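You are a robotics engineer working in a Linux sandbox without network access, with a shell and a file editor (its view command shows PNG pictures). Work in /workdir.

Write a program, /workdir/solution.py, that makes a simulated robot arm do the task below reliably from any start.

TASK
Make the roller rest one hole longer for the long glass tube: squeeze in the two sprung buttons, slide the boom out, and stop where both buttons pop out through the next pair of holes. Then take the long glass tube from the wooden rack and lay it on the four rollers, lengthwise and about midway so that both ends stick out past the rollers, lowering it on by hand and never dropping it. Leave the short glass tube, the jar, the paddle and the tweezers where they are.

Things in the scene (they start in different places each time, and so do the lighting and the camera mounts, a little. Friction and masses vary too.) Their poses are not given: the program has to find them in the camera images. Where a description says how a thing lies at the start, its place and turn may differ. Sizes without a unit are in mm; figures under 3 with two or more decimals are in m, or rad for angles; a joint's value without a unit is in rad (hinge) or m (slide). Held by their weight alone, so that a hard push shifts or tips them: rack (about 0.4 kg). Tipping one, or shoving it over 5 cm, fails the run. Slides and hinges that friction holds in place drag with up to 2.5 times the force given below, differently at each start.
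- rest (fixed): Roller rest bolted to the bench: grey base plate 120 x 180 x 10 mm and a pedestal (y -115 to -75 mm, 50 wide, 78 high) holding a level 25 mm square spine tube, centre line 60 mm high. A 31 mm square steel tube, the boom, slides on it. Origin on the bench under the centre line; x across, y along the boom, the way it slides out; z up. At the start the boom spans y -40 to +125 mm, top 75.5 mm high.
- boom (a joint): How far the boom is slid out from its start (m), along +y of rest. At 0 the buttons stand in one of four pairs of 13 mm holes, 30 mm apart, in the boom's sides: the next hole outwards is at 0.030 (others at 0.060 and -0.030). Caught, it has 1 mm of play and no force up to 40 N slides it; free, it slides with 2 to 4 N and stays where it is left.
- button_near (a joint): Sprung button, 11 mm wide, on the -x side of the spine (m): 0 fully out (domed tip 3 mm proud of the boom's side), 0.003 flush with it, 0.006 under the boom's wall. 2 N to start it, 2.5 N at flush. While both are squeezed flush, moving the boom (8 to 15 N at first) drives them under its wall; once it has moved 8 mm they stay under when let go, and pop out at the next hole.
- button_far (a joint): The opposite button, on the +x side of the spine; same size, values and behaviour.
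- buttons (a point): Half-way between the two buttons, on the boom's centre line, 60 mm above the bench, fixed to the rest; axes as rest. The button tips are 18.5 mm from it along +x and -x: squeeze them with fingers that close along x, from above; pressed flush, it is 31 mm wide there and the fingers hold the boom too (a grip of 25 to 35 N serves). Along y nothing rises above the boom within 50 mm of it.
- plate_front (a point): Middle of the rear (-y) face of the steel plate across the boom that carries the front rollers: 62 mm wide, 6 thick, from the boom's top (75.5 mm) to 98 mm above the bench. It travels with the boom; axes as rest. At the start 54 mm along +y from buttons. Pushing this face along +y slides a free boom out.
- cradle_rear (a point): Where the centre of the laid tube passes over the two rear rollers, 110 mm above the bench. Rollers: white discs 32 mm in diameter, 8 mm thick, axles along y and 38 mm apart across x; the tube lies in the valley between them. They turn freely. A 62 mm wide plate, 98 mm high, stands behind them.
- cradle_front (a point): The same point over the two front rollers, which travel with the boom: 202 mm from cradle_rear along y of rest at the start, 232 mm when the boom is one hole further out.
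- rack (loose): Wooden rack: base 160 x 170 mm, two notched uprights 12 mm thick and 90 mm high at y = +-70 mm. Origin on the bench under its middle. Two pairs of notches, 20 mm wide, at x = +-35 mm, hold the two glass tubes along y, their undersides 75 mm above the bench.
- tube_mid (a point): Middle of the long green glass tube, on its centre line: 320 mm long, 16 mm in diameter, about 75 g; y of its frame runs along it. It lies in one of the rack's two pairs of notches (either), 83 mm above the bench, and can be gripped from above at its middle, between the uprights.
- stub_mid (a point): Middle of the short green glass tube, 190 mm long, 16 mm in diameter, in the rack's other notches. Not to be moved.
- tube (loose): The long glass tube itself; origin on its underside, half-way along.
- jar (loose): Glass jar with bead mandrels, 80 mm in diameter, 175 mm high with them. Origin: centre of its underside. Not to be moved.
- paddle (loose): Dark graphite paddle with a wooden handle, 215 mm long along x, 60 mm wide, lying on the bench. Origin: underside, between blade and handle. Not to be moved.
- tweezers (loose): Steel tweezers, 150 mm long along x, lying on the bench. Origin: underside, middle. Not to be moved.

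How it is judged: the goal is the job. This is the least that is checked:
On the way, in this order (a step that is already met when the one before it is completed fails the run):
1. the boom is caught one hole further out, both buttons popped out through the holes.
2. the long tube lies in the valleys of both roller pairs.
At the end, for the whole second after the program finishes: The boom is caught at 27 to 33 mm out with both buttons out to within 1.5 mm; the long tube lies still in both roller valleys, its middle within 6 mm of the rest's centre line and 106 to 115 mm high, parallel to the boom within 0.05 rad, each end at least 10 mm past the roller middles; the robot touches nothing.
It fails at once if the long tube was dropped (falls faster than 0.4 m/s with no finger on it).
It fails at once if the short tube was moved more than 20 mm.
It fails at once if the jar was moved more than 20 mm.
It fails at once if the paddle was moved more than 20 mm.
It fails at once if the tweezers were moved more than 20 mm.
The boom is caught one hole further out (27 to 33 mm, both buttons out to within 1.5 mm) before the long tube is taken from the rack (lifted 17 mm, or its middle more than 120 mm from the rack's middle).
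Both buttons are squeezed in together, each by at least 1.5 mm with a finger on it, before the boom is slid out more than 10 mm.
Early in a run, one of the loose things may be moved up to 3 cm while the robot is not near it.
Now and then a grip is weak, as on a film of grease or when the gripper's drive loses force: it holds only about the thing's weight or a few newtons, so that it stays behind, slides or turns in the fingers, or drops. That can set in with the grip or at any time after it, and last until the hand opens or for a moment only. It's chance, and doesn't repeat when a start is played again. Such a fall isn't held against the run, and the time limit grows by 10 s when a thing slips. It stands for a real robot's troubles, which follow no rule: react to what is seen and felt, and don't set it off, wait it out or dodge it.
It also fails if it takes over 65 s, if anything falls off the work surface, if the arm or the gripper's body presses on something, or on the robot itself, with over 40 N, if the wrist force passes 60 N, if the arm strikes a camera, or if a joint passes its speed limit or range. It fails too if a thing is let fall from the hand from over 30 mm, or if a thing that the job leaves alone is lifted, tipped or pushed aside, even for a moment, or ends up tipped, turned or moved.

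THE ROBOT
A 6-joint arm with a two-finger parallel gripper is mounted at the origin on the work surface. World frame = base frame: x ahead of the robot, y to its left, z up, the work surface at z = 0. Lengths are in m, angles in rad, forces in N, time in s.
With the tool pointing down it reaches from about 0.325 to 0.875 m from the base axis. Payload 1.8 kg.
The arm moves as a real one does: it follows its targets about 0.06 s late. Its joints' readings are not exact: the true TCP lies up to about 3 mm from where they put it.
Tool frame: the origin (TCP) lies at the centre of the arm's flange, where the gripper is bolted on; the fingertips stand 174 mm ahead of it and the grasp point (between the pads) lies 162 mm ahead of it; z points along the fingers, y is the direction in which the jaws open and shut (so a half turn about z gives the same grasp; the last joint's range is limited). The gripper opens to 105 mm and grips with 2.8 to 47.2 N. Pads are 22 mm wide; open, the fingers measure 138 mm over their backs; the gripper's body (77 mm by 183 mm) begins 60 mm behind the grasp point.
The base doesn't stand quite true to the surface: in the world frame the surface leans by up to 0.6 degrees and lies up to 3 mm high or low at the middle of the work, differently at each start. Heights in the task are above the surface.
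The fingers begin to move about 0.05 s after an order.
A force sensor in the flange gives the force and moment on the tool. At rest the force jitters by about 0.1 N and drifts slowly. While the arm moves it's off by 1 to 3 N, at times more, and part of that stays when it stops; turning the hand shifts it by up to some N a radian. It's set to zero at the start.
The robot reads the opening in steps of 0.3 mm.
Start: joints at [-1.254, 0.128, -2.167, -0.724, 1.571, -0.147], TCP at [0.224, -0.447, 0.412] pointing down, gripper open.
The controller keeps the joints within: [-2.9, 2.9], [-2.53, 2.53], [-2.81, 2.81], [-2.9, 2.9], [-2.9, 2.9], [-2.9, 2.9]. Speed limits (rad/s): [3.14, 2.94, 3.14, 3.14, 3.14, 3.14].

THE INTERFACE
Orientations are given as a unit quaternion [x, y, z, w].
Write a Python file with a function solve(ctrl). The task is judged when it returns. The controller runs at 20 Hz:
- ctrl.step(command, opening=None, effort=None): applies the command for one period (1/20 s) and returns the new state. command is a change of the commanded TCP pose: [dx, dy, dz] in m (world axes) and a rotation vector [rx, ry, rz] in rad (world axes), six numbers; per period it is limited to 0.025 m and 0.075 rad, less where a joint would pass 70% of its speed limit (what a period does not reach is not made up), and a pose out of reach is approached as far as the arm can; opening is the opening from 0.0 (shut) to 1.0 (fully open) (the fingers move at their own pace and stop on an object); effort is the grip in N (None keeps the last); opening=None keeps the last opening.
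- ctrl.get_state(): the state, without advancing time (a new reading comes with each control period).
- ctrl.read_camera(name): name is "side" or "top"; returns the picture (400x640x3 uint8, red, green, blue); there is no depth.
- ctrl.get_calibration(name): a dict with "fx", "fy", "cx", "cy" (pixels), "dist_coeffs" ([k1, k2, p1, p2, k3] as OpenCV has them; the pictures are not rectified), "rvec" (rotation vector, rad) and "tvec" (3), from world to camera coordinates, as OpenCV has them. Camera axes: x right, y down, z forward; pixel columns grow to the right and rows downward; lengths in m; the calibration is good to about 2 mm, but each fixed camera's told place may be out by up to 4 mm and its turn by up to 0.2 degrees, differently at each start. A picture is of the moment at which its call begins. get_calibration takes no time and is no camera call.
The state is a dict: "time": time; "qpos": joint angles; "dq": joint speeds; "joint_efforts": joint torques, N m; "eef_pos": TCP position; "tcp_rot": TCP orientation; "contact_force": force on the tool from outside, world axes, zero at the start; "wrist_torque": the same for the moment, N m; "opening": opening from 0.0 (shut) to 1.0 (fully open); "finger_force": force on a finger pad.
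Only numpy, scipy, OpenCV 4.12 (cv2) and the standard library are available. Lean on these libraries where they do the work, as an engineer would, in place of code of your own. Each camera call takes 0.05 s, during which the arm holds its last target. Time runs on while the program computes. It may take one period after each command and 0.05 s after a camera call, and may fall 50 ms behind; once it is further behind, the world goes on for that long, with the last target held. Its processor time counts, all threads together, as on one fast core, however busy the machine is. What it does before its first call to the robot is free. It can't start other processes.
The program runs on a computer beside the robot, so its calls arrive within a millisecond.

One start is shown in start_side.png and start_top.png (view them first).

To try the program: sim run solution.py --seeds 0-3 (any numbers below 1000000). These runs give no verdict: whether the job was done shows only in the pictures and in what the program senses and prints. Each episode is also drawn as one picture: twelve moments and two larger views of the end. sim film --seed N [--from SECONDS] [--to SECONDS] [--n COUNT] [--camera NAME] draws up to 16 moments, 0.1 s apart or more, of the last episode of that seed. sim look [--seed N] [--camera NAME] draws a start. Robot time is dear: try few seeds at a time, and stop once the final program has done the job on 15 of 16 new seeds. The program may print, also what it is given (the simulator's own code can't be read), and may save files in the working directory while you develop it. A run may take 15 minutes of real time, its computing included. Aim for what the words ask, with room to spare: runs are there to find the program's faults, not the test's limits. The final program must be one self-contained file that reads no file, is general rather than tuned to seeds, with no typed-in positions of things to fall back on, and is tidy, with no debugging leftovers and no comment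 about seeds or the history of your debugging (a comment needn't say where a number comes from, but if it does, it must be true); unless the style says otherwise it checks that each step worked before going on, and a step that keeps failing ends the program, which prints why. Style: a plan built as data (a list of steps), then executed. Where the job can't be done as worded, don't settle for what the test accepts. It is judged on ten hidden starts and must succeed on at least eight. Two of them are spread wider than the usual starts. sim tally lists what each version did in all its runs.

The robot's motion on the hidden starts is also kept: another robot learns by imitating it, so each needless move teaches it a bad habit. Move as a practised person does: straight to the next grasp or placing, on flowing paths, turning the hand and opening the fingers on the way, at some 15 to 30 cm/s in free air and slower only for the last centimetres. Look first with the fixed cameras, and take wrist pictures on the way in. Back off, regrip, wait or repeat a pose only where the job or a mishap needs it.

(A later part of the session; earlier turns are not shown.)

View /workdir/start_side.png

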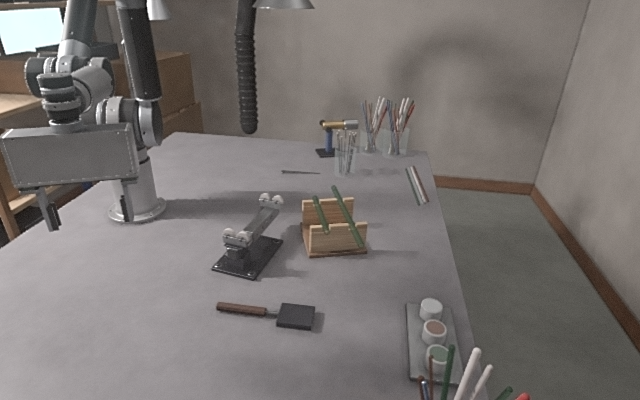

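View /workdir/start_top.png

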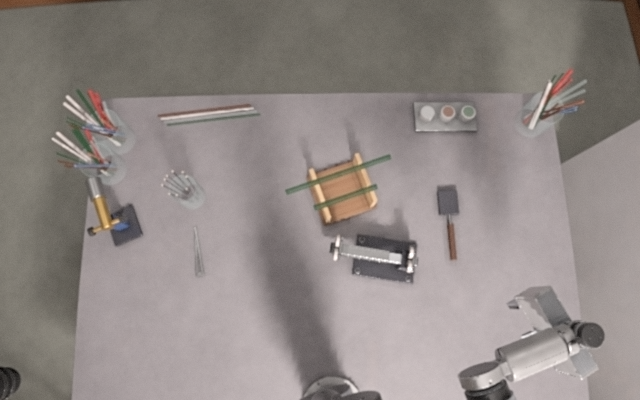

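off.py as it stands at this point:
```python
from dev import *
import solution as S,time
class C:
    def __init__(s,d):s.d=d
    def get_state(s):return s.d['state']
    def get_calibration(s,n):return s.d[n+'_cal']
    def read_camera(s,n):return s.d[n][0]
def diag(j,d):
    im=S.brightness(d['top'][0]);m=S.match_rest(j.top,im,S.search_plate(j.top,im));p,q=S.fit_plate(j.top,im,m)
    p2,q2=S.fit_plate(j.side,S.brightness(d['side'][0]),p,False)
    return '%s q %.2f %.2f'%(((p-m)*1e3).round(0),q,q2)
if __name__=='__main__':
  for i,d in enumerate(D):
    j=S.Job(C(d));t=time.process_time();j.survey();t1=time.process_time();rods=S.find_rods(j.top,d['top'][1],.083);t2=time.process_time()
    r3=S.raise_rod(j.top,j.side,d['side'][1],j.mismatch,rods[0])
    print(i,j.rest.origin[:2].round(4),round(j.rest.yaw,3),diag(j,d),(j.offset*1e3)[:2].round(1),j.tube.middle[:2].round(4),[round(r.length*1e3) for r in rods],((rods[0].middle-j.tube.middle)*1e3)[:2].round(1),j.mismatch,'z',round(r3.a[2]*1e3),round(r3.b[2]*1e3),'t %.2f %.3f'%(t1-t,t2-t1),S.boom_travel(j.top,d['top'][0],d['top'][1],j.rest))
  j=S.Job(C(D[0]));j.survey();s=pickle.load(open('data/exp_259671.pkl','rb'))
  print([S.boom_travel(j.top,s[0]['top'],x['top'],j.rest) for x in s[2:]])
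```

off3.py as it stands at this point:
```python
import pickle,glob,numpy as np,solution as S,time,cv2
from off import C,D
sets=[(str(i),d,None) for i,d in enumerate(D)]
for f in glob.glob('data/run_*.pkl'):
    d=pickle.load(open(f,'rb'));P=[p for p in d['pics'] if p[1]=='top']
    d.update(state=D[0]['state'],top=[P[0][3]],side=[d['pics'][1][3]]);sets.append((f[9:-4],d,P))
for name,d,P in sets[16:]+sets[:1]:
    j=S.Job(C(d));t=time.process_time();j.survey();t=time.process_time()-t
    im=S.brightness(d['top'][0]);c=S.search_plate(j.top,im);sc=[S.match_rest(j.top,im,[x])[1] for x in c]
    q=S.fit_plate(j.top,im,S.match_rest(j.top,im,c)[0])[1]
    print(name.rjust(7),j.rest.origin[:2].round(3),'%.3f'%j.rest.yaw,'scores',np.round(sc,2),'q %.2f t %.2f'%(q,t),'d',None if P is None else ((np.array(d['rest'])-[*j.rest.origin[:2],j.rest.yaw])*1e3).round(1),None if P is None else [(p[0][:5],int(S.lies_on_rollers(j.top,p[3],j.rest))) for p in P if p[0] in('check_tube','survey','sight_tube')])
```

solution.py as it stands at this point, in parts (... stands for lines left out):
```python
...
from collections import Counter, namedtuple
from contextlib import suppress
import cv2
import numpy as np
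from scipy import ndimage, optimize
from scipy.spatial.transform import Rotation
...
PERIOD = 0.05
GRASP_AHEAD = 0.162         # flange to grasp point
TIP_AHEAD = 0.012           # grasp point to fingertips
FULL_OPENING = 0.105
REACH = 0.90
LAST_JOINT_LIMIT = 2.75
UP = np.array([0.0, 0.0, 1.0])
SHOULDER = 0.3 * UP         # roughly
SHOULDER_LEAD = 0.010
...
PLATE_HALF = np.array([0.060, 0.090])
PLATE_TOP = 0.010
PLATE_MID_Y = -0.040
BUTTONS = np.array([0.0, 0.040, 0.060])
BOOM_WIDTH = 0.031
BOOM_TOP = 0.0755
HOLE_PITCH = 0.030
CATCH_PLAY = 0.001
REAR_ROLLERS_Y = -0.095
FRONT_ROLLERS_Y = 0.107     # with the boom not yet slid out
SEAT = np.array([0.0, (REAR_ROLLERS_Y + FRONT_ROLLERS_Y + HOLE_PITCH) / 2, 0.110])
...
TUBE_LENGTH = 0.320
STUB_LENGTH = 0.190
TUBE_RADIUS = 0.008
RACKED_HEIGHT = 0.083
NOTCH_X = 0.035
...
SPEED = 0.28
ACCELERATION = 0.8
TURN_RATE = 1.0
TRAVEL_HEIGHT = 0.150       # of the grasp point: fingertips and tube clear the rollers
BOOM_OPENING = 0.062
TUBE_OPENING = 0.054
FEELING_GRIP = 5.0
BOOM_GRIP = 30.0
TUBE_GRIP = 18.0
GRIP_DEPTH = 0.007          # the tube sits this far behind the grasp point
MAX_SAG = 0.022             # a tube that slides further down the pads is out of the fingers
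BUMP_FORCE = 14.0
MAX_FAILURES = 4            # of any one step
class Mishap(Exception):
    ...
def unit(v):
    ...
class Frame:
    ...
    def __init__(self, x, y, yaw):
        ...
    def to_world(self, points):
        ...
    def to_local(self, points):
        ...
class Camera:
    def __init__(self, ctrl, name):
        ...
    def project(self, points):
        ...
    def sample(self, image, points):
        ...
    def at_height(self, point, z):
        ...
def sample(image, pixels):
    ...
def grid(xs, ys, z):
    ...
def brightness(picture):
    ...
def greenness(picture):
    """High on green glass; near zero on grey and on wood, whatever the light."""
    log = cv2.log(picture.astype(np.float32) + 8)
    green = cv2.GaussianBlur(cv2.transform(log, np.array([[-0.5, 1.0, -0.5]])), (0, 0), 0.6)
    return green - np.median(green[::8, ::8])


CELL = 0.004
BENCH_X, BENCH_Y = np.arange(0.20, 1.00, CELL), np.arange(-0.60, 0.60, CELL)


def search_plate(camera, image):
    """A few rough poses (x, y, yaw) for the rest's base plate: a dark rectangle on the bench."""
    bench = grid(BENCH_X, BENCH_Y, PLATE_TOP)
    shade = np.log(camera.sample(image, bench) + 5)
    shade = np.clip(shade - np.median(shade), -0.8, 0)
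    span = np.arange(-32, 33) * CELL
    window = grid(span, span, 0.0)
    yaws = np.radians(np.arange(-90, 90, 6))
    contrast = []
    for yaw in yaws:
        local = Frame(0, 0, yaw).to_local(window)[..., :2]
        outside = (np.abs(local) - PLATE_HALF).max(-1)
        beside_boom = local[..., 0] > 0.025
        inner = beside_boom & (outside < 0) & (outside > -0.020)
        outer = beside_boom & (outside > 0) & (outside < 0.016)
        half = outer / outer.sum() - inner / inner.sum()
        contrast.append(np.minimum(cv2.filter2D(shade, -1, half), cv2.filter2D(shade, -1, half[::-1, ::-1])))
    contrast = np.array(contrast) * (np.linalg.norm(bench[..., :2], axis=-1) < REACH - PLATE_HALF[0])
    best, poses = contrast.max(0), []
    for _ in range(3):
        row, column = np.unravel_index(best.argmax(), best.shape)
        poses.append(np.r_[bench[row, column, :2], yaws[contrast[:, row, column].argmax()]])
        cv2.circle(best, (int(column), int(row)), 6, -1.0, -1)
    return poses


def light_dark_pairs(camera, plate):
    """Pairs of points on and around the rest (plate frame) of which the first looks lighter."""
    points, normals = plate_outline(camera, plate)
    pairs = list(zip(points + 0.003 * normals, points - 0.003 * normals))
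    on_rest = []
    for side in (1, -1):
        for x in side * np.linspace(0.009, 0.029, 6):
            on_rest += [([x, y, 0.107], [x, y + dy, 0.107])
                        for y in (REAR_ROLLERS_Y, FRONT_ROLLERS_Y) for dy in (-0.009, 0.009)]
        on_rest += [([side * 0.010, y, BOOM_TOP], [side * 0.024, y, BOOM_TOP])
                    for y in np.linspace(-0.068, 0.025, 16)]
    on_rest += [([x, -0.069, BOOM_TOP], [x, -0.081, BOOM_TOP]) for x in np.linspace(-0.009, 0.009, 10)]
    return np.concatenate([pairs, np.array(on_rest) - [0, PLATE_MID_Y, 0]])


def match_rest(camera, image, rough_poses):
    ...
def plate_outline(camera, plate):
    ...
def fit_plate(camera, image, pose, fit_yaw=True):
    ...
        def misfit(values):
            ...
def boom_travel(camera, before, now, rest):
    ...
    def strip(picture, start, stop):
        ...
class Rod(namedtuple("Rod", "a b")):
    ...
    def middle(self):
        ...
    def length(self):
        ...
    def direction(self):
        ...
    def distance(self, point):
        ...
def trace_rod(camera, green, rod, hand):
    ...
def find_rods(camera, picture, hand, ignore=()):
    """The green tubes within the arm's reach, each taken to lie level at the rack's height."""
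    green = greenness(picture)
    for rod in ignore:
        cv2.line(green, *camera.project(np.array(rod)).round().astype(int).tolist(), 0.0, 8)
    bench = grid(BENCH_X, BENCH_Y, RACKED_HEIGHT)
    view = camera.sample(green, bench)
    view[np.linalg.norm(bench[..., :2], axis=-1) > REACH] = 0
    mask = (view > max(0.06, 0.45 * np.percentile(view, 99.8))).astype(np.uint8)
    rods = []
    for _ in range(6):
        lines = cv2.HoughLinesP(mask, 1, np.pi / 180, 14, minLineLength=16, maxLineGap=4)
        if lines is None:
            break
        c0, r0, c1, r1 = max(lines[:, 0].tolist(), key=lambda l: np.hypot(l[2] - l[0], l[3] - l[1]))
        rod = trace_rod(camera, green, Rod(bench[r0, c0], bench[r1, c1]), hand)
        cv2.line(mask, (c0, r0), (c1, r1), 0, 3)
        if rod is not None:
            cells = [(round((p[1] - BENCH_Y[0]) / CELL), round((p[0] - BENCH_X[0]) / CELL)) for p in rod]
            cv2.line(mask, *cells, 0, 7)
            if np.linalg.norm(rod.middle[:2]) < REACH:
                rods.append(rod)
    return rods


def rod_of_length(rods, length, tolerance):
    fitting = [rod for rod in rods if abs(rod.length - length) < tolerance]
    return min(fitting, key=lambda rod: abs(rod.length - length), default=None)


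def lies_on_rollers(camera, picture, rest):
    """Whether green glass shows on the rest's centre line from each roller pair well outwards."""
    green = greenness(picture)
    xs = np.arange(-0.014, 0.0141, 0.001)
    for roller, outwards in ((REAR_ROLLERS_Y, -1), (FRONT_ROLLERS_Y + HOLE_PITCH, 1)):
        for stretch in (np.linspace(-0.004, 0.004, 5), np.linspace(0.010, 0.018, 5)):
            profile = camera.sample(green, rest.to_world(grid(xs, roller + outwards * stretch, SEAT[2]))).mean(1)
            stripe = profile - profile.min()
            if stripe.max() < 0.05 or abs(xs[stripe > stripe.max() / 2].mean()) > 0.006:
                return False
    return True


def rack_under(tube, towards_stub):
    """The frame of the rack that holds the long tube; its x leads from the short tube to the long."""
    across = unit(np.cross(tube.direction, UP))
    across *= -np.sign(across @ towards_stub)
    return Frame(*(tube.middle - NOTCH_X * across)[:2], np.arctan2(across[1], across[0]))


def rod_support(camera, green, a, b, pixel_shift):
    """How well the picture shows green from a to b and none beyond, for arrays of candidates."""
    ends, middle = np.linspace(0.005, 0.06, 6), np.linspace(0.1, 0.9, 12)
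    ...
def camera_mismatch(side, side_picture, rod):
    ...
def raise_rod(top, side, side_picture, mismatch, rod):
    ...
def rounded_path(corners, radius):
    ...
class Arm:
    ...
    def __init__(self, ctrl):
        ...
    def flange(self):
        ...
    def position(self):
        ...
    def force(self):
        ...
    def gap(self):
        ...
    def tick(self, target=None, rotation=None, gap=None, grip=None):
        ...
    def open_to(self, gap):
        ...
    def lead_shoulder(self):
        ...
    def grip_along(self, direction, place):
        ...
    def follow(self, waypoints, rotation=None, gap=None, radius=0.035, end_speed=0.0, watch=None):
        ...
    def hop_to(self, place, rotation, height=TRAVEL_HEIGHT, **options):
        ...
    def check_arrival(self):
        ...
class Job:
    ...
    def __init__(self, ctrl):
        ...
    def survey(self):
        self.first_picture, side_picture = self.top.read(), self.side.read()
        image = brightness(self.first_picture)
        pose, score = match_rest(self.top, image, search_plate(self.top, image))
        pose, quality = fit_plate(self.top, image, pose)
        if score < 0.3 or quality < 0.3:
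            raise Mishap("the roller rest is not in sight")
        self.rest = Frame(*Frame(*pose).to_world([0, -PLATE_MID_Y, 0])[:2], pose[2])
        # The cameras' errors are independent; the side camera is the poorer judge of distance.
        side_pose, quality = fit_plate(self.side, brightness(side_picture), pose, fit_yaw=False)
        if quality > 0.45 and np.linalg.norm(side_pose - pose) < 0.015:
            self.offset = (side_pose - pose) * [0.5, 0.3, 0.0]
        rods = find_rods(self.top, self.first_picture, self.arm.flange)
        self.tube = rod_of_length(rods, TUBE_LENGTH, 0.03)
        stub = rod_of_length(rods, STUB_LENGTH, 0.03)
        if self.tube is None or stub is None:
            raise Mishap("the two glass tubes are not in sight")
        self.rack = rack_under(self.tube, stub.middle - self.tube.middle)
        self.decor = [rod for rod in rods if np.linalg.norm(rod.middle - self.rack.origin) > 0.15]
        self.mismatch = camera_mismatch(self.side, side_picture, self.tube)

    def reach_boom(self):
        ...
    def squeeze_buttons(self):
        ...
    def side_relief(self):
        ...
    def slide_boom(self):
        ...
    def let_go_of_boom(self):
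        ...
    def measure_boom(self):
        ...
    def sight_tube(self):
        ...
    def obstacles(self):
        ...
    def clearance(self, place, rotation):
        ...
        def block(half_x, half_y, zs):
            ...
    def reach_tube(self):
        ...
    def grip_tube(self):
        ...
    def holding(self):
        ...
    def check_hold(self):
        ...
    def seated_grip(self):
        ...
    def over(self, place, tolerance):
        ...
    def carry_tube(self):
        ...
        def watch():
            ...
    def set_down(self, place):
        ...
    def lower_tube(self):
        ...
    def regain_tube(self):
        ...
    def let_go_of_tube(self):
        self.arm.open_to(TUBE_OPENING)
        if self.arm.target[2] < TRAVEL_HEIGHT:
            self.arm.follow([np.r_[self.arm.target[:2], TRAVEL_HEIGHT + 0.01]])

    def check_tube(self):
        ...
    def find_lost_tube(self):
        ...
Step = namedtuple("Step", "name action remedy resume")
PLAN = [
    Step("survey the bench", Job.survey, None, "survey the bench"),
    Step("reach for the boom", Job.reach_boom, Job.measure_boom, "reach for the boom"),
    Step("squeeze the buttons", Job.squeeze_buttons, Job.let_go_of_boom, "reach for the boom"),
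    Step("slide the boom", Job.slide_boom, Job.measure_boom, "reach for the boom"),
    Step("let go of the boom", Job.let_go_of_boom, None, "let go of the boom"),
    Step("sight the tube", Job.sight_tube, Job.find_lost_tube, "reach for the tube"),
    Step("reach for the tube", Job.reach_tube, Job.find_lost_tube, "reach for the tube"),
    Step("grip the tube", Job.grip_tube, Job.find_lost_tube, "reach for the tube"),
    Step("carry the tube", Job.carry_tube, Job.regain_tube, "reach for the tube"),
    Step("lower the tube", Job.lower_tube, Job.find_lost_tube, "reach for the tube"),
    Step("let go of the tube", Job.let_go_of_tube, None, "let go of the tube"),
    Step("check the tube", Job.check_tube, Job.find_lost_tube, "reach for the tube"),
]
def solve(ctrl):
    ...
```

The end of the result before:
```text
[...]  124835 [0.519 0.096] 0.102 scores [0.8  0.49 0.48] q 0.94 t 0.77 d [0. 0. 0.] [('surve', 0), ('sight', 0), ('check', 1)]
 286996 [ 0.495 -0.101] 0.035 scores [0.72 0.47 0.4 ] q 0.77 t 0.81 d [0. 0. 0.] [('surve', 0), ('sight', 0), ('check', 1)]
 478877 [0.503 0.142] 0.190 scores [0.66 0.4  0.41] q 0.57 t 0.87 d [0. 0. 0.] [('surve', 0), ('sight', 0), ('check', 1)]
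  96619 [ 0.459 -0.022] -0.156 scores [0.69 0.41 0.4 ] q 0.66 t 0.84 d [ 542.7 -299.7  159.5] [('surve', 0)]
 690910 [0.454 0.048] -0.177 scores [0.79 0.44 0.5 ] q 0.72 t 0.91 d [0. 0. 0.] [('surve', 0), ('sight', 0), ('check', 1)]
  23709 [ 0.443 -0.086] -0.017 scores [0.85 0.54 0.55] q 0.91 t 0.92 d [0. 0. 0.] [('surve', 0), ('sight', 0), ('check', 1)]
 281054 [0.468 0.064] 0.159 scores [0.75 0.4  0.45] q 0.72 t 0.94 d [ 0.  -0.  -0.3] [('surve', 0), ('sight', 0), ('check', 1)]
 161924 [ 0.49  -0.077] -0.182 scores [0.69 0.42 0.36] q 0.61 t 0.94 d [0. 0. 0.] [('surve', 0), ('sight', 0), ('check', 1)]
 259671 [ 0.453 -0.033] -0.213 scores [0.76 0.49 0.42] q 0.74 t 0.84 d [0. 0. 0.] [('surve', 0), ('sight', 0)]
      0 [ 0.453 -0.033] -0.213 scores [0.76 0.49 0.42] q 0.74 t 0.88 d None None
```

```bash
cd /workdir; python3 - <<'E'
s=open('solution.py').read()
def rep(a,b):
    global s
    assert s.count(a)==1,(a,s.count(a)); s=s.replace(a,b)
a=s.index('def lies_on_rollers');b=s.index('def rack_under')
s=s[:a]+'''def lies_on_rollers(camera, picture, rest):
    """Whether green glass shows on the rest's centre line well past both roller pairs, and over
    the rollers themselves (of which the hand may hide one pair)."""
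    green = greenness(picture)
    xs = np.arange(-0.014, 0.0141, 0.001)

    def glass_at(y):
        patch = grid(xs, y + np.linspace(-0.004, 0.004, 5), SEAT[2])
        profile = camera.sample(green, rest.to_world(patch)).mean(1)
        stripe = profile - profile.min()
        return stripe.max() > 0.05 and abs(xs[stripe > stripe.max() / 2].mean()) < 0.006

    rear, front = REAR_ROLLERS_Y, FRONT_ROLLERS_Y + HOLE_PITCH
    overhangs = np.arange(0.018, 0.045, 0.006)
    return all(any(map(glass_at, ys)) for ys in (rear - overhangs, front + overhangs, (rear, front)))


'''+s[b:]
a=s.index('def search_plate');b=s.index('def light_dark_pairs')
s=s[:a]+'''def search_plate(camera, image):
    """A few rough poses (x, y, yaw) for the rest's base plate: dark on both sides of the boom,
    with lighter bench around it."""
    cell = 0.005
    bench = grid(np.arange(0.20, REACH, cell), np.arange(-0.55, 0.55, cell), PLATE_TOP)
    shade = np.log(camera.sample(image, bench) + 5)
    shade = np.clip(shade - np.median(shade), -0.8, 0)
    span = np.arange(-26, 27) * cell
    window = grid(span, span, 0.0)
    yaws = np.radians(np.arange(-90, 90, 7.5))
    contrast = []
    for yaw in yaws:
        local = Frame(0, 0, yaw).to_local(window)[..., :2]
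        outside = (np.abs(local) - PLATE_HALF).max(-1)
        beside_boom = local[..., 0] > 0.025
        inner = beside_boom & (outside < 0) & (outside > -0.020)
        outer = beside_boom & (outside > 0) & (outside < 0.016)
        half = (outer / outer.sum() - inner / inner.sum()).astype(np.float32)
        contrast.append(np.min([cv2.filter2D(shade, -1, k) for k in (half, half[::-1, ::-1])], axis=0))
    contrast = np.array(contrast) * (np.linalg.norm(bench[..., :2], axis=-1) < REACH - PLATE_HALF[0])
    best, poses = contrast.max(0), []
    for _ in range(4):
        row, column = np.unravel_index(best.argmax(), best.shape)
        poses.append(np.r_[bench[row, column, :2], yaws[contrast[:, row, column].argmax()]])
        cv2.circle(best, (int(column), int(row)), 4, -1.0, -1)
    return poses


'''+s[b:]
rep('''        pose, score = match_rest(self.top, image, search_plate(self.top, image))
''','''        pose, _ = match_rest(self.top, image, search_plate(self.top, image))
        pose, score = match_rest(self.top, image, [pose])
''')
rep("score < 0.3","score < 0.4")
rep("        if self.arm.target[2] < TRAVEL_HEIGHT:\n            self.arm.follow([np.r_[self.arm.target[:2], TRAVEL_HEIGHT + 0.01]])","        if self.arm.target[2] < TRAVEL_HEIGHT - 0.005:\n            self.arm.follow([np.r_[self.arm.target[:2], TRAVEL_HEIGHT]])")
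rep('''CELL = 0.004
BENCH_X, BENCH_Y = np.arange(0.20, 1.00, CELL), np.arange(-0.60, 0.60, CELL)


''','')
rep('''    bench = grid(BENCH_X, BENCH_Y, RACKED_HEIGHT)
''','''    cell = 0.004
    bench = grid(np.arange(0.20, REACH, cell), np.arange(-0.60, 0.60, cell), RACKED_HEIGHT)
''')
rep('''            cells = [(round((p[1] - BENCH_Y[0]) / CELL), round((p[0] - BENCH_X[0]) / CELL)) for p in rod]
            cv2.line(mask, *cells, 0, 7)
''','''            cells = ((np.array(rod) - bench[0, 0]) / cell)[:, [1, 0]]
            cv2.line(mask, *cells.round().astype(int).tolist(), 0, 7)
''')
open('solution.py','w').write(s)
E
python3 off3.py | cut -c1-170; python3 - <<'E'
from off import *
import cProfile,pstats
j=S.Job(C(D[0]));cProfile.run('j.survey()','/tmp/p');pstats.Stats('/tmp/p').sort_stats('cumtime').print_stats(9)
for d in D:
    j=S.Job(C(d));j.survey();print(j.rest.origin[:2].round(4),round(j.rest.yaw,3),j.tube.middle.round(4),round(j.tube.length,3))
E
```

```text
 228734 [0.452 0.123] -0.003 scores [0.68 0.34 0.39 0.49] q 0.56 t 0.60 d [-0.1  0.   1. ] [('surve', 0), ('sight', 0), ('check', 1)]
 201172 [0.513 0.102] -0.117 scores [0.81 0.51 0.5  0.47] q 0.82 t 0.61 d [ 0.  -0.  -0.2] [('surve', 0), ('sight', 0), ('check', 1)]
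  35706 [ 0.499 -0.049] -0.207 scores [0.75 0.44 0.46 0.41] q 0.60 t 0.60 d [ 0.  -0.  -0.6] [('surve', 0), ('sight', 0), ('check', 1)]
 720385 [0.491 0.031] -0.099 scores [0.86 0.52 0.52 0.49] q 0.76 t 0.61 d [-0.1 -0.   0.2] [('surve', 0), ('sight', 0), ('check', 1)]
 446391 [ 0.566 -0.148] 0.120 scores [0.64 0.73 0.48 0.45] q 0.84 t 0.59 d [-0.   0.1  0.3] [('surve', 0), ('sight', 0), ('check', 1)]
 305392 [ 0.48  -0.085] 0.013 scores [0.77 0.51 0.48 0.42] q 0.86 t 0.59 d [ 0.  -0.2 -1. ] [('surve', 0), ('sight', 0), ('check', 1)]
  18070 [0.431 0.051] -0.050 scores [0.77 0.51 0.43 0.47] q 0.76 t 0.72 d [ 0.  0. -0.] [('surve', 0), ('sight', 0), ('check', 1)]
 608707 [0.458 0.129] 0.130 scores [0.79 0.47 0.51 0.51] q 0.71 t 0.72 d [0. 0. 0.] [('surve', 0), ('sight', 0), ('check', 1)]
  38141 [ 0.546 -0.106] 0.159 scores [0.6  0.85 0.57 0.56] q 0.90 t 0.68 d [-0.   0.1  0.5] [('surve', 0), ('sight', 0), ('check', 1)]
 186766 [ 0.423 -0.074] -0.201 scores [0.7  0.51 0.39 0.35] q 0.80 t 0.70 d [-0.   0.1 -0.9] [('surve', 0), ('sight', 0), ('check', 1)]
 575915 [0.523 0.18 ] -0.143 scores [0.81 0.81 0.54 0.5 ] q 0.80 t 0.59 d [-0.  -0.  -0.1] [('surve', 0), ('sight', 0), ('check', 0), ('check', 1)]
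  50527 [ 0.416 -0.151] -0.168 scores [0.65 0.42 0.4  0.36] q 0.61 t 0.67 d [ 0.2 -0.  -1.3] [('surve', 0), ('sight', 0), ('check', 1)]
 184746 [0.466 0.163] -0.205 scores [0.72 0.39 0.46 0.37] q 0.69 t 0.67 d [-0. -0. -0.] [('surve', 0), ('sight', 0), ('check', 1)]
 154191 [ 0.491 -0.03 ] 0.047 scores [0.77 0.48 0.46 0.43] q 0.73 t 0.62 d [ 0. -0. -0.] [('surve', 0), ('sight', 0), ('check', 1)]
 263338 [0.428 0.024] -0.084 scores [0.71 0.51 0.43 0.4 ] q 0.84 t 0.66 d [ 0.  -0.  -0.5] [('surve', 0), ('sight', 0), ('check', 1)]
 124835 [0.519 0.096] 0.103 scores [0.48 0.81 0.48 0.47] q 0.94 t 0.63 d [-0.   0.  -0.7] [('surve', 0), ('sight', 0), ('check', 1)]
 286996 [ 0.495 -0.101] 0.035 scores [0.71 0.46 0.51 0.45] q 0.77 t 0.61 d [-0. -0.  0.] [('surve', 0), ('sight', 0), ('check', 1)]
 478877 [0.502 0.146] 0.190 scores [0.66 0.43 0.36 0.42] q 0.57 t 0.65 d [ 0.6 -3.3  0. ] [('surve', 0), ('sight', 0), ('check', 1)]
  96619 [ 0.459 -0.022] -0.157 scores [0.68 0.41 0.53 0.34] q 0.67 t 0.65 d [ 542.7 -299.7  159.7] [('surve', 0)]
 690910 [0.454 0.048] -0.177 scores [0.79 0.55 0.5  0.45] q 0.71 t 0.62 d [-0.  -0.   0.4] [('surve', 0), ('sight', 0), ('check', 1)]
  23709 [ 0.443 -0.086] -0.017 scores [0.84 0.54 0.55 0.5 ] q 0.92 t 0.62 d [-0.   0.   0.2] [('surve', 0), ('sight', 0), ('check', 1)]
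 281054 [0.468 0.064] 0.158 scores [0.73 0.43 0.48 0.37] q 0.73 t 0.56 d [-0. -0.  0.] [('surve', 0), ('sight', 0), ('check', 1)]
 161924 [ 0.49  -0.077] -0.182 scores [0.68 0.42 0.46 0.36] q 0.61 t 0.61 d [-0.1  0.   0.4] [('surve', 0), ('sight', 0), ('check', 1)]
 259671 [ 0.453 -0.033] -0.215 scores [0.76 0.49 0.64 0.41] q 0.74 t 0.60 d [-0.1 -0.   1.8] [('surve', 0), ('sight', 0)]
      0 [ 0.453 -0.033] -0.215 scores [0.76 0.49 0.64 0.41] q 0.74 t 0.62 d None None
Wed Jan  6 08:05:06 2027    /tmp/p

         45129 function calls (45039 primitive calls) in 0.753 seconds

   Ordered by: cumulative time
   List reduced from 359 to 9 due to restriction <9>

   ncalls  tottime  percall  cumtime  percall filename:lineno(function)
        1    0.000    0.000    0.753    0.753 {built-in method builtins.exec}
        1    0.000    0.000    0.753    0.753 <string>:1(<module>)
        1    0.002    0.002    0.753    0.753 /workdir/solution.py:551(survey)
        2    0.020    0.010    0.447    0.224 /workdir/solution.py:184(match_rest)
      390    0.232    0.001    0.366    0.001 /workdir/solution.py:198(<genexpr>)
        1    0.009    0.009    0.166    0.166 /workdir/solution.py:141(search_plate)
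      286    0.001    0.000    0.141    0.000 /workdir/solution.py:119(sample)
       48    0.134    0.003    0.134    0.003 {filter2D}
      286    0.123    0.000    0.123    0.000 {remap}


[ 0.4528 -0.0329] -0.215 [0.6936 0.1952 0.083 ] 0.319
[0.5021 0.1457] 0.19 [0.6363 0.0471 0.083 ] 0.316
[0.454  0.0484] -0.177 [0.6965 0.0752 0.083 ] 0.32
[ 0.4896 -0.077 ] -0.182 [ 0.6108 -0.0903  0.083 ] 0.318
[ 0.4953 -0.101 ] 0.035 [0.686  0.0322 0.083 ] 0.315
[0.4908 0.0306] -0.099 [ 0.6709 -0.0434  0.083 ] 0.316
[0.4309 0.0514] -0.05 [0.6864 0.047  0.083 ] 0.32
[0.5133 0.1025] -0.117 [0.6556 0.0059 0.083 ] 0.319
[0.4579 0.1289] 0.13 [ 0.655  -0.1313  0.083 ] 0.318
[ 0.5663 -0.1481] 0.12 [0.6078 0.196  0.083 ] 0.316
[ 0.4159 -0.1506] -0.168 [ 0.5315 -0.156   0.083 ] 0.322
[ 0.4991 -0.0489] -0.207 [0.6426 0.0125 0.083 ] 0.318
[0.5227 0.1798] -0.143 [ 0.5401 -0.131   0.083 ] 0.321
[ 0.4797 -0.0848] 0.013 [0.6029 0.201  0.083 ] 0.318
[ 0.546  -0.1063] 0.159 [ 0.6796 -0.0729  0.083 ] 0.316
[0.4656 0.1633] -0.205 [ 0.5576 -0.0795  0.083 ] 0.319
```

```bash
cd /workdir; wc -l solution.py; awk 'length>110{print FILENAME": "FNR": "length}' solution.py; sed -n '385,900p' solution.py
```

```text
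852 solution.py
solution.py: 800: 113
    """The long tube in space: its ends lie on the top camera's lines of sight through `rod`'s,
    at the heights that agree with the side picture and the tube's length; level if in doubt."""
    heights = np.arange(TUBE_RADIUS, 0.20, 0.002)
    za, zb, _ = grid(heights, heights, 0.0).reshape(-1, 3).T
    a, b = top.at_height(rod.a, za), top.at_height(rod.b, zb)
    stretch = np.linalg.norm(b - a, axis=1) - TUBE_LENGTH
    score = (rod_support(side, greenness(side_picture), a, b, mismatch)
             - 0.02 * (stretch / 0.004) ** 2 - 0.05 * (za != zb))
    return Rod(a[score.argmax()], b[score.argmax()])


# ---------------------------------------------------------------------------------- motion

def rounded_path(corners, radius):
    """Points 1 mm apart along a polyline whose corners are rounded."""
    points = [corners[0]]
    u = np.linspace(0, 1, 30)[:, None]
    for before, corner, after in zip(corners, corners[1:], corners[2:]):
        entry, leave = (corner + (p - corner) * min(0.5, radius / max(np.linalg.norm(p - corner), 1e-6))
                        for p in (before, after))
        points.extend((1 - u) ** 2 * entry + 2 * u * (1 - u) * corner + u ** 2 * leave)
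    points = np.array(points + [corners[-1]])
    run = np.r_[0, np.cumsum(np.linalg.norm(np.diff(points, axis=0), axis=1))]
    even = np.linspace(0, run[-1], max(4, int(run[-1] / 0.001)))
    return np.column_stack([np.interp(even, run, column) for column in points.T])


class Arm:
    """Commands and reads the pose of the grasp point."""

    def __init__(self, ctrl):
        self.ctrl = ctrl
        self.state = ctrl.get_state()
        self.target = self.position
        self.rotation = Rotation.from_quat(self.state["tcp_rot"])

    @property
    def flange(self):
        return np.array(self.state["eef_pos"])

    @property
    def position(self):
        return self.flange + Rotation.from_quat(self.state["tcp_rot"]).apply(GRASP_AHEAD * UP)

    @property
    def force(self):
        return np.array(self.state["contact_force"])

    @property
    def gap(self):
        return self.state["opening"] * FULL_OPENING

    def tick(self, target=None, rotation=None, gap=None, grip=None):
        target = self.target if target is None else target
        rotation = self.rotation if rotation is None else rotation
        shift = (target - rotation.apply(GRASP_AHEAD * UP)
                 - self.target + self.rotation.apply(GRASP_AHEAD * UP))
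        self.state = self.ctrl.step(np.r_[shift, (rotation * self.rotation.inv()).as_rotvec()],
                                    opening=None if gap is None else gap / FULL_OPENING, effort=grip)
        self.target, self.rotation = target, rotation

    def open_to(self, gap):
        """Stop pressing and open; returns as soon as the fingers are well clear of what they held."""
        clear = min(self.gap + 0.012, gap - 0.002)
        here = self.position
        for _ in range(20):
            self.tick(here, gap=gap)
            if self.gap > clear:
                return
        raise Mishap("the fingers do not open")

    def lead_shoulder(self):
        """Before a lift: the shoulder sticks when it reverses, which would swing the fingers
        some 4 mm towards the base. A head start for it keeps the lift straight."""
        lead = Rotation.from_rotvec(SHOULDER_LEAD * unit(np.cross(self.target, UP)))
        self.tick(SHOULDER + lead.apply(self.target - SHOULDER), lead * self.rotation)

    def grip_along(self, direction, place):
        """The hand's rotation for gripping, from above, a bar that runs along `direction`."""
        swing = np.arctan2(place[1], place[0]) - np.arctan2(self.target[1], self.target[0])
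        heading = self.rotation.apply([1, 0, 0])
        options = []
        for x in (direction, -direction):
            turn = np.arctan2(np.cross(heading, x)[2], heading[:2] @ x[:2])
            overrun = abs(self.state["qpos"][5] + swing - turn) > LAST_JOINT_LIMIT
            y = unit(np.cross(x, UP))
            options.append((overrun, abs(turn), np.column_stack([x, y, np.cross(x, y)])))
        return Rotation.from_matrix(min(options, key=lambda option: option[:2])[2])

    def follow(self, waypoints, rotation=None, gap=None, radius=0.035, end_speed=0.0, watch=None):
        """Flow through the waypoints, turning the hand during the level part of the way.

        Stops on a bump. `watch` is called each period and may end the move by returning True.
        """
        path = rounded_path([self.target, *waypoints], radius)
        moves = np.diff(path, axis=0)
        ds = max(np.linalg.norm(moves, axis=1).mean(), 1e-6)
        first = self.rotation
        turn = np.zeros(3) if rotation is None else (rotation * first.inv()).as_rotvec()
        level = np.r_[0, np.cumsum(np.linalg.norm(moves[:, :2], axis=1) + 0.01 * ds)]
        share = level / level[-1]
        share = share * share * (3 - 2 * share)

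        bend = np.linalg.norm(np.gradient(np.gradient(path, ds, axis=0), ds, axis=0), axis=1)
        speed = np.minimum(SPEED, np.sqrt(1.5 * ACCELERATION / (bend + 1e-6)))
        speed = np.minimum(speed, TURN_RATE / (np.gradient(share, ds) * np.linalg.norm(turn) + 1e-6))
        speed = np.minimum(speed, 0.03 + 5 * ds * np.arange(len(path))[::-1])
        speed[0], speed[-1] = 0.0, end_speed
        for order in (range(len(path)), range(len(path))[::-1]):
            for i, j in zip(order, order[1:]):
                speed[j] = min(speed[j], np.sqrt(speed[i] ** 2 + 2 * ACCELERATION * ds))
        times = np.r_[0, np.cumsum(2 * ds / (speed[1:] + speed[:-1]))]

        unloaded = self.force
        for t in np.linspace(0, times[-1], int(np.ceil(times[-1] / PERIOD)) + 1)[1:]:
            self.tick(np.array([np.interp(t, times, column) for column in path.T]),
                      Rotation.from_rotvec(turn * np.interp(t, times, share)) * first, gap)
            if watch is not None and watch():
                return
            if np.linalg.norm(self.force - unloaded) > BUMP_FORCE:
                self.tick(self.position + 0.003 * unit(self.force - unloaded))
                raise Mishap("the hand bumped into something")

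    def hop_to(self, place, rotation, height=TRAVEL_HEIGHT, **options):
        """Up to `height`, across, and down to `place`; straight there if already about over it."""
        height = max(height, place[2] + 0.035)
        waypoints = [np.r_[place[:2], height], place]
        turn = (rotation * self.rotation.inv()).magnitude()
        if np.linalg.norm((place - self.target)[:2]) < 0.011 and turn < 0.1:
            waypoints = [place]
        elif self.target[2] < height - 0.01:
            waypoints.insert(0, np.r_[self.target[:2], height])
        self.follow(waypoints, rotation, **options)

    def check_arrival(self):
        for _ in range(8):
            self.tick()
            if np.linalg.norm(self.position - self.target) < 0.003:
                return
        self.target = self.position
        self.rotation = Rotation.from_quat(self.state["tcp_rot"])
        raise Mishap("the arm did not reach its target")


# ----------------------------------------------------------------------------------- steps

class Job:
    """The steps of the job and what they find out. Things are kept where the top camera sees
    them; `offset` leads from there to where the arm has to go."""

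    def __init__(self, ctrl):
        self.arm = Arm(ctrl)
        self.out_of_view = self.arm.position
        self.top, self.side = Camera(ctrl, "top"), Camera(ctrl, "side")
        self.first_picture = self.mismatch = self.unloaded = None
        self.rest = self.rack = self.tube = None
        self.decor = []                             # green things on the bench that are not the tubes
        self.offset = np.zeros(3)
        self.boom_out = 0.0
        self.button_aims = [-0.001, -0.010, 0.008]  # along the boom; the next if the last missed
        self.grip_shift = 0.0                       # from the tube's middle, along the hand's x
        self.grip_depth = GRIP_DEPTH
        self.carry_height = TRAVEL_HEIGHT
        self.pickup = None                          # the hand's place and turn when it took the tube
        self.grip_faltered = False

    def survey(self):
        self.first_picture, side_picture = self.top.read(), self.side.read()
        image = brightness(self.first_picture)
        pose, _ = match_rest(self.top, image, search_plate(self.top, image))
        pose, score = match_rest(self.top, image, [pose])
        pose, quality = fit_plate(self.top, image, pose)
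        if score < 0.4 or quality < 0.3:
            raise Mishap("the roller rest is not in sight")
        self.rest = Frame(*Frame(*pose).to_world([0, -PLATE_MID_Y, 0])[:2], pose[2])
        # The cameras' errors are independent; the side camera is the poorer judge of distance.
        side_pose, quality = fit_plate(self.side, brightness(side_picture), pose, fit_yaw=False)
        if quality > 0.45 and np.linalg.norm(side_pose - pose) < 0.015:
            self.offset = (side_pose - pose) * [0.5, 0.3, 0.0]
        rods = find_rods(self.top, self.first_picture, self.arm.flange)
        self.tube = rod_of_length(rods, TUBE_LENGTH, 0.03)
        stub = rod_of_length(rods, STUB_LENGTH, 0.03)
        if self.tube is None or stub is None:
            raise Mishap("the two glass tubes are not in sight")
        self.rack = rack_under(self.tube, stub.middle - self.tube.middle)
        self.decor = [rod for rod in rods if np.linalg.norm(rod.middle - self.rack.origin) > 0.15]
        self.mismatch = camera_mismatch(self.side, side_picture, self.tube)

    def reach_boom(self):
        """Straddle the boom at its first pair of holes, where the buttons stand at the start."""
        ahead = self.boom_out + self.button_aims[0]
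        if self.boom_out < 0.010:
            ahead -= self.boom_out / 2
        place = self.rest.to_world(BUTTONS + [0, ahead, 0]) + self.offset
        self.arm.hop_to(place, self.arm.grip_along(self.rest.along, place), gap=BOOM_OPENING, radius=0.05)
        self.arm.check_arrival()

    def squeeze_buttons(self):
        """Close lightly, give way to the finger that touches first, then grip."""
        arm, across = self.arm, self.rest.across
        self.unloaded = arm.force
        for _ in range(50):
            slack = (arm.gap - BOOM_WIDTH) / 2
            if slack < 0.0003:
                break
            push = (arm.force - self.unloaded) @ across
            give = np.sign(push) * np.clip(0.3 * slack, 0.0003, 0.001) * (abs(push) > 3)
            arm.tick(arm.target + give * across, gap=0.0, grip=FEELING_GRIP)
        for _ in range(2):
            arm.tick(arm.target + self.side_relief(), grip=BOOM_GRIP)
        if abs(arm.gap - BOOM_WIDTH) > 0.0015:
            raise Mishap(f"the fingers stopped {arm.gap * 1000:.0f} mm apart, not flush on the boom")

    def side_relief(self):
        """A step that eases the load across the boom."""
        load = self.arm.force - self.unloaded
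        load -= (load @ self.rest.along) * self.rest.along
        return np.clip(load * 2.5e-5, -0.0006, 0.0006)

    def slide_boom(self):
        """Pull until the buttons catch, which must be felt where the next holes are due."""
        arm = self.arm
        sense = 1 if self.boom_out < HOLE_PITCH + 0.0045 else -1
        ahead = sense * self.rest.along
        due = sense * (HOLE_PITCH - self.boom_out) + CATCH_PLAY
        start, stride, pulls, sideways = arm.position, 0.0, [], []
        for _ in range(160):
            travel = (arm.position - start) @ ahead
            load = arm.force - self.unloaded
            pull = -load @ ahead
            pulls.append(pull)
            sideways.append(self.rest.to_local(arm.position)[0])
            drag = np.clip(np.median(pulls), 0, 10)
            if travel > due - 0.002 and pull > drag + 10:
                self.offset += (np.median(sideways) - self.offset @ self.rest.across) * self.rest.across
                return
            if pull > 28:
                if self.boom_out + travel < 0.008:
                    self.button_aims.append(self.button_aims.pop(0))
                raise Mishap(f"the boom sticks after {travel * 1000:.0f} mm")
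            never_pulled = self.boom_out < 0.003 and travel > 0.010 and max(pulls) < 4.5
            if never_pulled or travel > due + 0.005:
                raise Mishap("the fingers slid along the boom")
            pace = 0.0008 if travel < 0.008 else np.clip(0.2 * (due - travel), 0.0006, 0.0016)
            stride = min(stride + 0.0002, pace) * (np.linalg.norm(load) < 38)
            arm.tick(arm.target + stride * ahead + self.side_relief())
        raise Mishap("the boom does not slide")

    def let_go_of_boom(self):
        self.arm.open_to(BOOM_OPENING)

    def measure_boom(self):
        """Let go, uncover the front rollers and see how far out the boom has come."""
        self.let_go_of_boom()
        above = self.rest.to_world([0, BUTTONS[1] - 0.05, TRAVEL_HEIGHT]) + self.offset
        self.arm.follow([np.r_[self.arm.target[:2], TRAVEL_HEIGHT], above])
        self.arm.tick()
        self.boom_out = boom_travel(self.top, self.first_picture, self.top.read(), self.rest)

    def sight_tube(self):
        """Look again, since the rack may have been moved; the hand may hide one end of a tube."""
        rods = find_rods(self.top, self.top.read(), self.arm.flange, self.decor)
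        tube = rod_of_length(rods, TUBE_LENGTH, 0.012)
        if tube is None:
            near = [rod for rod in rods if STUB_LENGTH + 0.015 < rod.length < TUBE_LENGTH
                    and rod.distance(self.tube.middle) < 0.04]
            if not near:
                raise Mishap("the long tube is not in sight in the rack")
            hand = self.top.at_height(self.arm.flange, RACKED_HEIGHT)
            hidden, end = sorted(near[0], key=lambda p: np.linalg.norm(p - hand))
            tube = Rod(end, end + TUBE_LENGTH * unit(hidden - end))
        self.rack = rack_under(tube, -self.rack.across)
        self.tube = tube

    def obstacles(self):
        """Boxes (frame, low corner, high corner) around the rest, the rack and the short tube."""
        front = FRONT_ROLLERS_Y + HOLE_PITCH
        return [(self.rest, [-0.060, -0.130, 0.0], [0.060, 0.050, PLATE_TOP]),
                (self.rest, [-0.035, -0.125, 0.0], [0.035, -0.075, 0.112]),
                (self.rest, [-0.019, -0.075, 0.0], [0.019, front + 0.020, BOOM_TOP]),
                (self.rest, [-0.035, front - 0.014, BOOM_TOP], [0.035, front + 0.005, 0.112]),
                (self.rack, [-0.080, -0.085, 0.0], [0.080, 0.085, 0.012]),
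                (self.rack, [-0.080, -0.076, 0.0], [0.080, -0.064, 0.090]),
                (self.rack, [-0.080, 0.064, 0.0], [0.080, 0.076, 0.090]),
                (self.rack, [-0.043, -0.095, 0.075], [-0.027, 0.095, 0.091])]

    def clearance(self, place, rotation):
        """Least distance from the open hand at `place` to an obstacle."""
        def block(half_x, half_y, zs):
            xs, ys = (np.linspace(-h, h, int(2 * h / 0.008) + 2) for h in (half_x, half_y))
            return np.vstack([grid(xs, ys, z).reshape(-1, 3) for z in zs])

        fingers = block(0.011, TUBE_OPENING / 2 + 0.017, np.linspace(-0.06, TIP_AHEAD, 9))
        points = place + rotation.apply(np.vstack([fingers, block(0.039, 0.092, [-0.06, -0.075, -0.09])]))
        return min(np.maximum(low - frame.to_local(points), frame.to_local(points) - high).max(1).min()
                   for frame, low, high in self.obstacles())

    def reach_tube(self):
        """Straddle the tube as near to its middle as there is room for the hand."""
        rotation = self.arm.grip_along(self.tube.direction, self.tube.middle)
        lengthwise, _, down = rotation.as_matrix().T
        for shift in sorted(np.arange(-8, 9) * 0.01, key=abs):
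            centre = self.tube.middle + shift * lengthwise
            depth = min(GRIP_DEPTH, centre[2] - TIP_AHEAD - 0.004)
            place = centre + depth * down
            if self.clearance(place, rotation) > 0.004:
                break
        else:
            raise Mishap("there is no room for the hand where the tube lies")
        self.grip_shift, self.grip_depth = shift, depth
        self.arm.hop_to(place + self.offset, rotation, gap=TUBE_OPENING)
        self.arm.check_arrival()

    def grip_tube(self):
        """Close, gently at the end so as not to jolt the rack, until the grip is firm."""
        arm = self.arm
        for gap in np.r_[0.030, 0.030, np.arange(0.030, 0.014, -0.002), np.zeros(8)]:
            arm.tick(gap=gap, grip=TUBE_GRIP)
            if gap == 0 and self.holding() and arm.state["finger_force"] > 0.8 * TUBE_GRIP:
                break
        else:
            raise Mishap(f"no firm grip on the tube, the fingers are {arm.gap * 1000:.0f} mm apart")
        self.pickup = arm.target, arm.rotation
        self.grip_faltered = False

    def holding(self):
        return abs(self.arm.gap - 2 * TUBE_RADIUS) < 0.003

    def check_hold(self):
        if not self.holding():
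            raise Mishap("the tube slipped out of the fingers")

    def seated_grip(self):
        """Where the grasp point is, and how the hand is turned, with the tube on the rollers."""
        seat = self.rest.to_world(SEAT) + self.offset
        rotation = self.arm.grip_along(self.rest.along, seat)
        return seat + rotation.apply([self.grip_shift, 0, self.grip_depth]), rotation

    def over(self, place, tolerance):
        return np.linalg.norm((self.arm.position - place)[:2]) < tolerance

    def carry_tube(self):
        arm = self.arm
        seat, rotation = self.seated_grip()

        def watch():
            self.check_hold()
            if arm.state["finger_force"] < 0.5 * TUBE_GRIP:
                self.grip_faltered = True
                if self.over(self.pickup[0], 0.012):
                    raise Mishap("the grip went weak while lifting")
            # A tube that may have slid down the pads meets the rollers early.
            return self.grip_faltered and self.over(seat, 0.015) and arm.target[2] < seat[2] + MAX_SAG

        arm.lead_shoulder()
        arm.hop_to(seat + 0.005 * UP, rotation, self.carry_height, radius=0.03, end_speed=0.02, watch=watch)

    def set_down(self, place):
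        """Lower the hand towards `place` until the tube is felt to rest on something."""
        arm = self.arm
        unloaded = arm.force
        # A weak grip lets the fingers slide on unfelt, so the depth is limited as well.
        while arm.target[2] > place[2] - 0.007:
            near = arm.position[2] < place[2] + 0.006
            # An early touch may be a tilted tube's low end: more force levels it in the fingers.
            if (arm.force - unloaded)[2] > (2.5 if near else 5.0):
                return
            aside = np.clip((place - arm.target)[:2], -0.002, 0.002)
            arm.tick(arm.target + np.r_[aside, -0.0005 if near else -0.001])
            self.check_hold()

    def lower_tube(self):
        self.set_down(self.seated_grip()[0])

    def regain_tube(self):
        """After a bump or a weak grip; a tube still in hand is only let go where it is supported."""
        arm = self.arm
        seat, (place, rotation) = self.seated_grip()[0], self.pickup
        if self.holding() and self.grip_faltered and self.over(place, 0.015):
            with suppress(Mishap):
                arm.follow([np.r_[place[:2], min(arm.position[2], place[2] + MAX_SAG)]], rotation,
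                           watch=self.check_hold)
                self.set_down(place + 0.004 * UP)
        elif self.holding():
            if self.over(seat, 0.008) and arm.position[2] < seat[2] + MAX_SAG:
                return "let go of the tube"
            self.carry_height += 0.03
            return "carry the tube"
        return self.find_lost_tube()

    def let_go_of_tube(self):
        self.arm.open_to(TUBE_OPENING)
        if self.arm.target[2] < TRAVEL_HEIGHT - 0.005:
            self.arm.follow([np.r_[self.arm.target[:2], TRAVEL_HEIGHT]])

    def check_tube(self):
        if not lies_on_rollers(self.top, self.top.read(), self.rest):
            raise Mishap("the tube is not seen lying on the rollers")

    def find_lost_tube(self):
        """Let go and find where the tube has come to rest, moving the arm out of view if need be."""
        arm = self.arm
        if self.holding():
            arm.open_to(TUBE_OPENING)
        above = np.r_[arm.target[:2], max(arm.target[2], TRAVEL_HEIGHT + 0.04)]
        stub = Rod(*self.rack.to_world([[-NOTCH_X, end * STUB_LENGTH / 2, RACKED_HEIGHT] for end in (-1, 1)]))
        last = None
        for view in [arm.target] * 2 + [above] * 2 + [self.out_of_view] * 8:
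            if np.linalg.norm(view - arm.target) > 0.005:
                arm.follow([view])
            for _ in range(3):
                arm.tick(gap=TUBE_OPENING)
            picture = self.top.read()
            if lies_on_rollers(self.top, picture, self.rest):
                return "let go of the tube"
            rod = rod_of_length(find_rods(self.top, picture, arm.flange, [stub, *self.decor]), TUBE_LENGTH, 0.05)
            if rod and last and np.linalg.norm(rod.middle - last.middle) < 0.002:
                self.tube = raise_rod(self.top, self.side, self.side.read(), self.mismatch, rod)
                if abs(self.tube.length - TUBE_LENGTH) < 0.010:
                    return "reach for the tube"
            last = rod
        raise Mishap("the long tube is not seen lying still anywhere within reach")


# ------------------------------------------------------------------------------------ plan

# If `action` fails, `remedy` runs and the plan resumes at the step that the remedy returns,
# or else at `resume`.
Step = namedtuple("Step", "name action remedy resume")

PLAN = [
    Step("survey the bench", Job.survey, None, "survey the bench"),
    Step("reach for the boom", Job.reach_boom, Job.measure_boom, "reach for the boom"),
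    Step("squeeze the buttons", Job.squeeze_buttons, Job.let_go_of_boom, "reach for the boom"),
    Step("slide the boom", Job.slide_boom, Job.measure_boom, "reach for the boom"),
    Step("let go of the boom", Job.let_go_of_boom, None, "let go of the boom"),
    Step("sight the tube", Job.sight_tube, Job.find_lost_tube, "reach for the tube"),
    Step("reach for the tube", Job.reach_tube, Job.find_lost_tube, "reach for the tube"),
    Step("grip the tube", Job.grip_tube, Job.find_lost_tube, "reach for the tube"),
    Step("carry the tube", Job.carry_tube, Job.regain_tube, "reach for the tube"),
    Step("lower the tube", Job.lower_tube, Job.find_lost_tube, "reach for the tube"),
    Step("let go of the tube", Job.let_go_of_tube, None, "let go of the tube"),
    Step("check the tube", Job.check_tube, Job.find_lost_tube, "reach for the tube"),
]


def solve(ctrl):
    job = Job(ctrl)
    names = [step.name for step in PLAN]
    failures = Counter()
    index = 0
    while index < len(PLAN):
        step = PLAN[index]
        try:
            step.action(job)
            index += 1
        except Mishap as mishap:
            print(f"{step.name}: {mishap}")
            failures[step.name] += 1
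            if failures[step.name] >= MAX_FAILURES:
                print(f"stopped: '{step.name}' failed {MAX_FAILURES} times")
                return
            try:
                index = names.index((step.remedy and step.remedy(job)) or step.resume)
            except Mishap as second:
                print(f"stopped: no way to recover, {second}")
                return
    print("done: the boom is caught one hole further out and the tube lies on the rollers")
```

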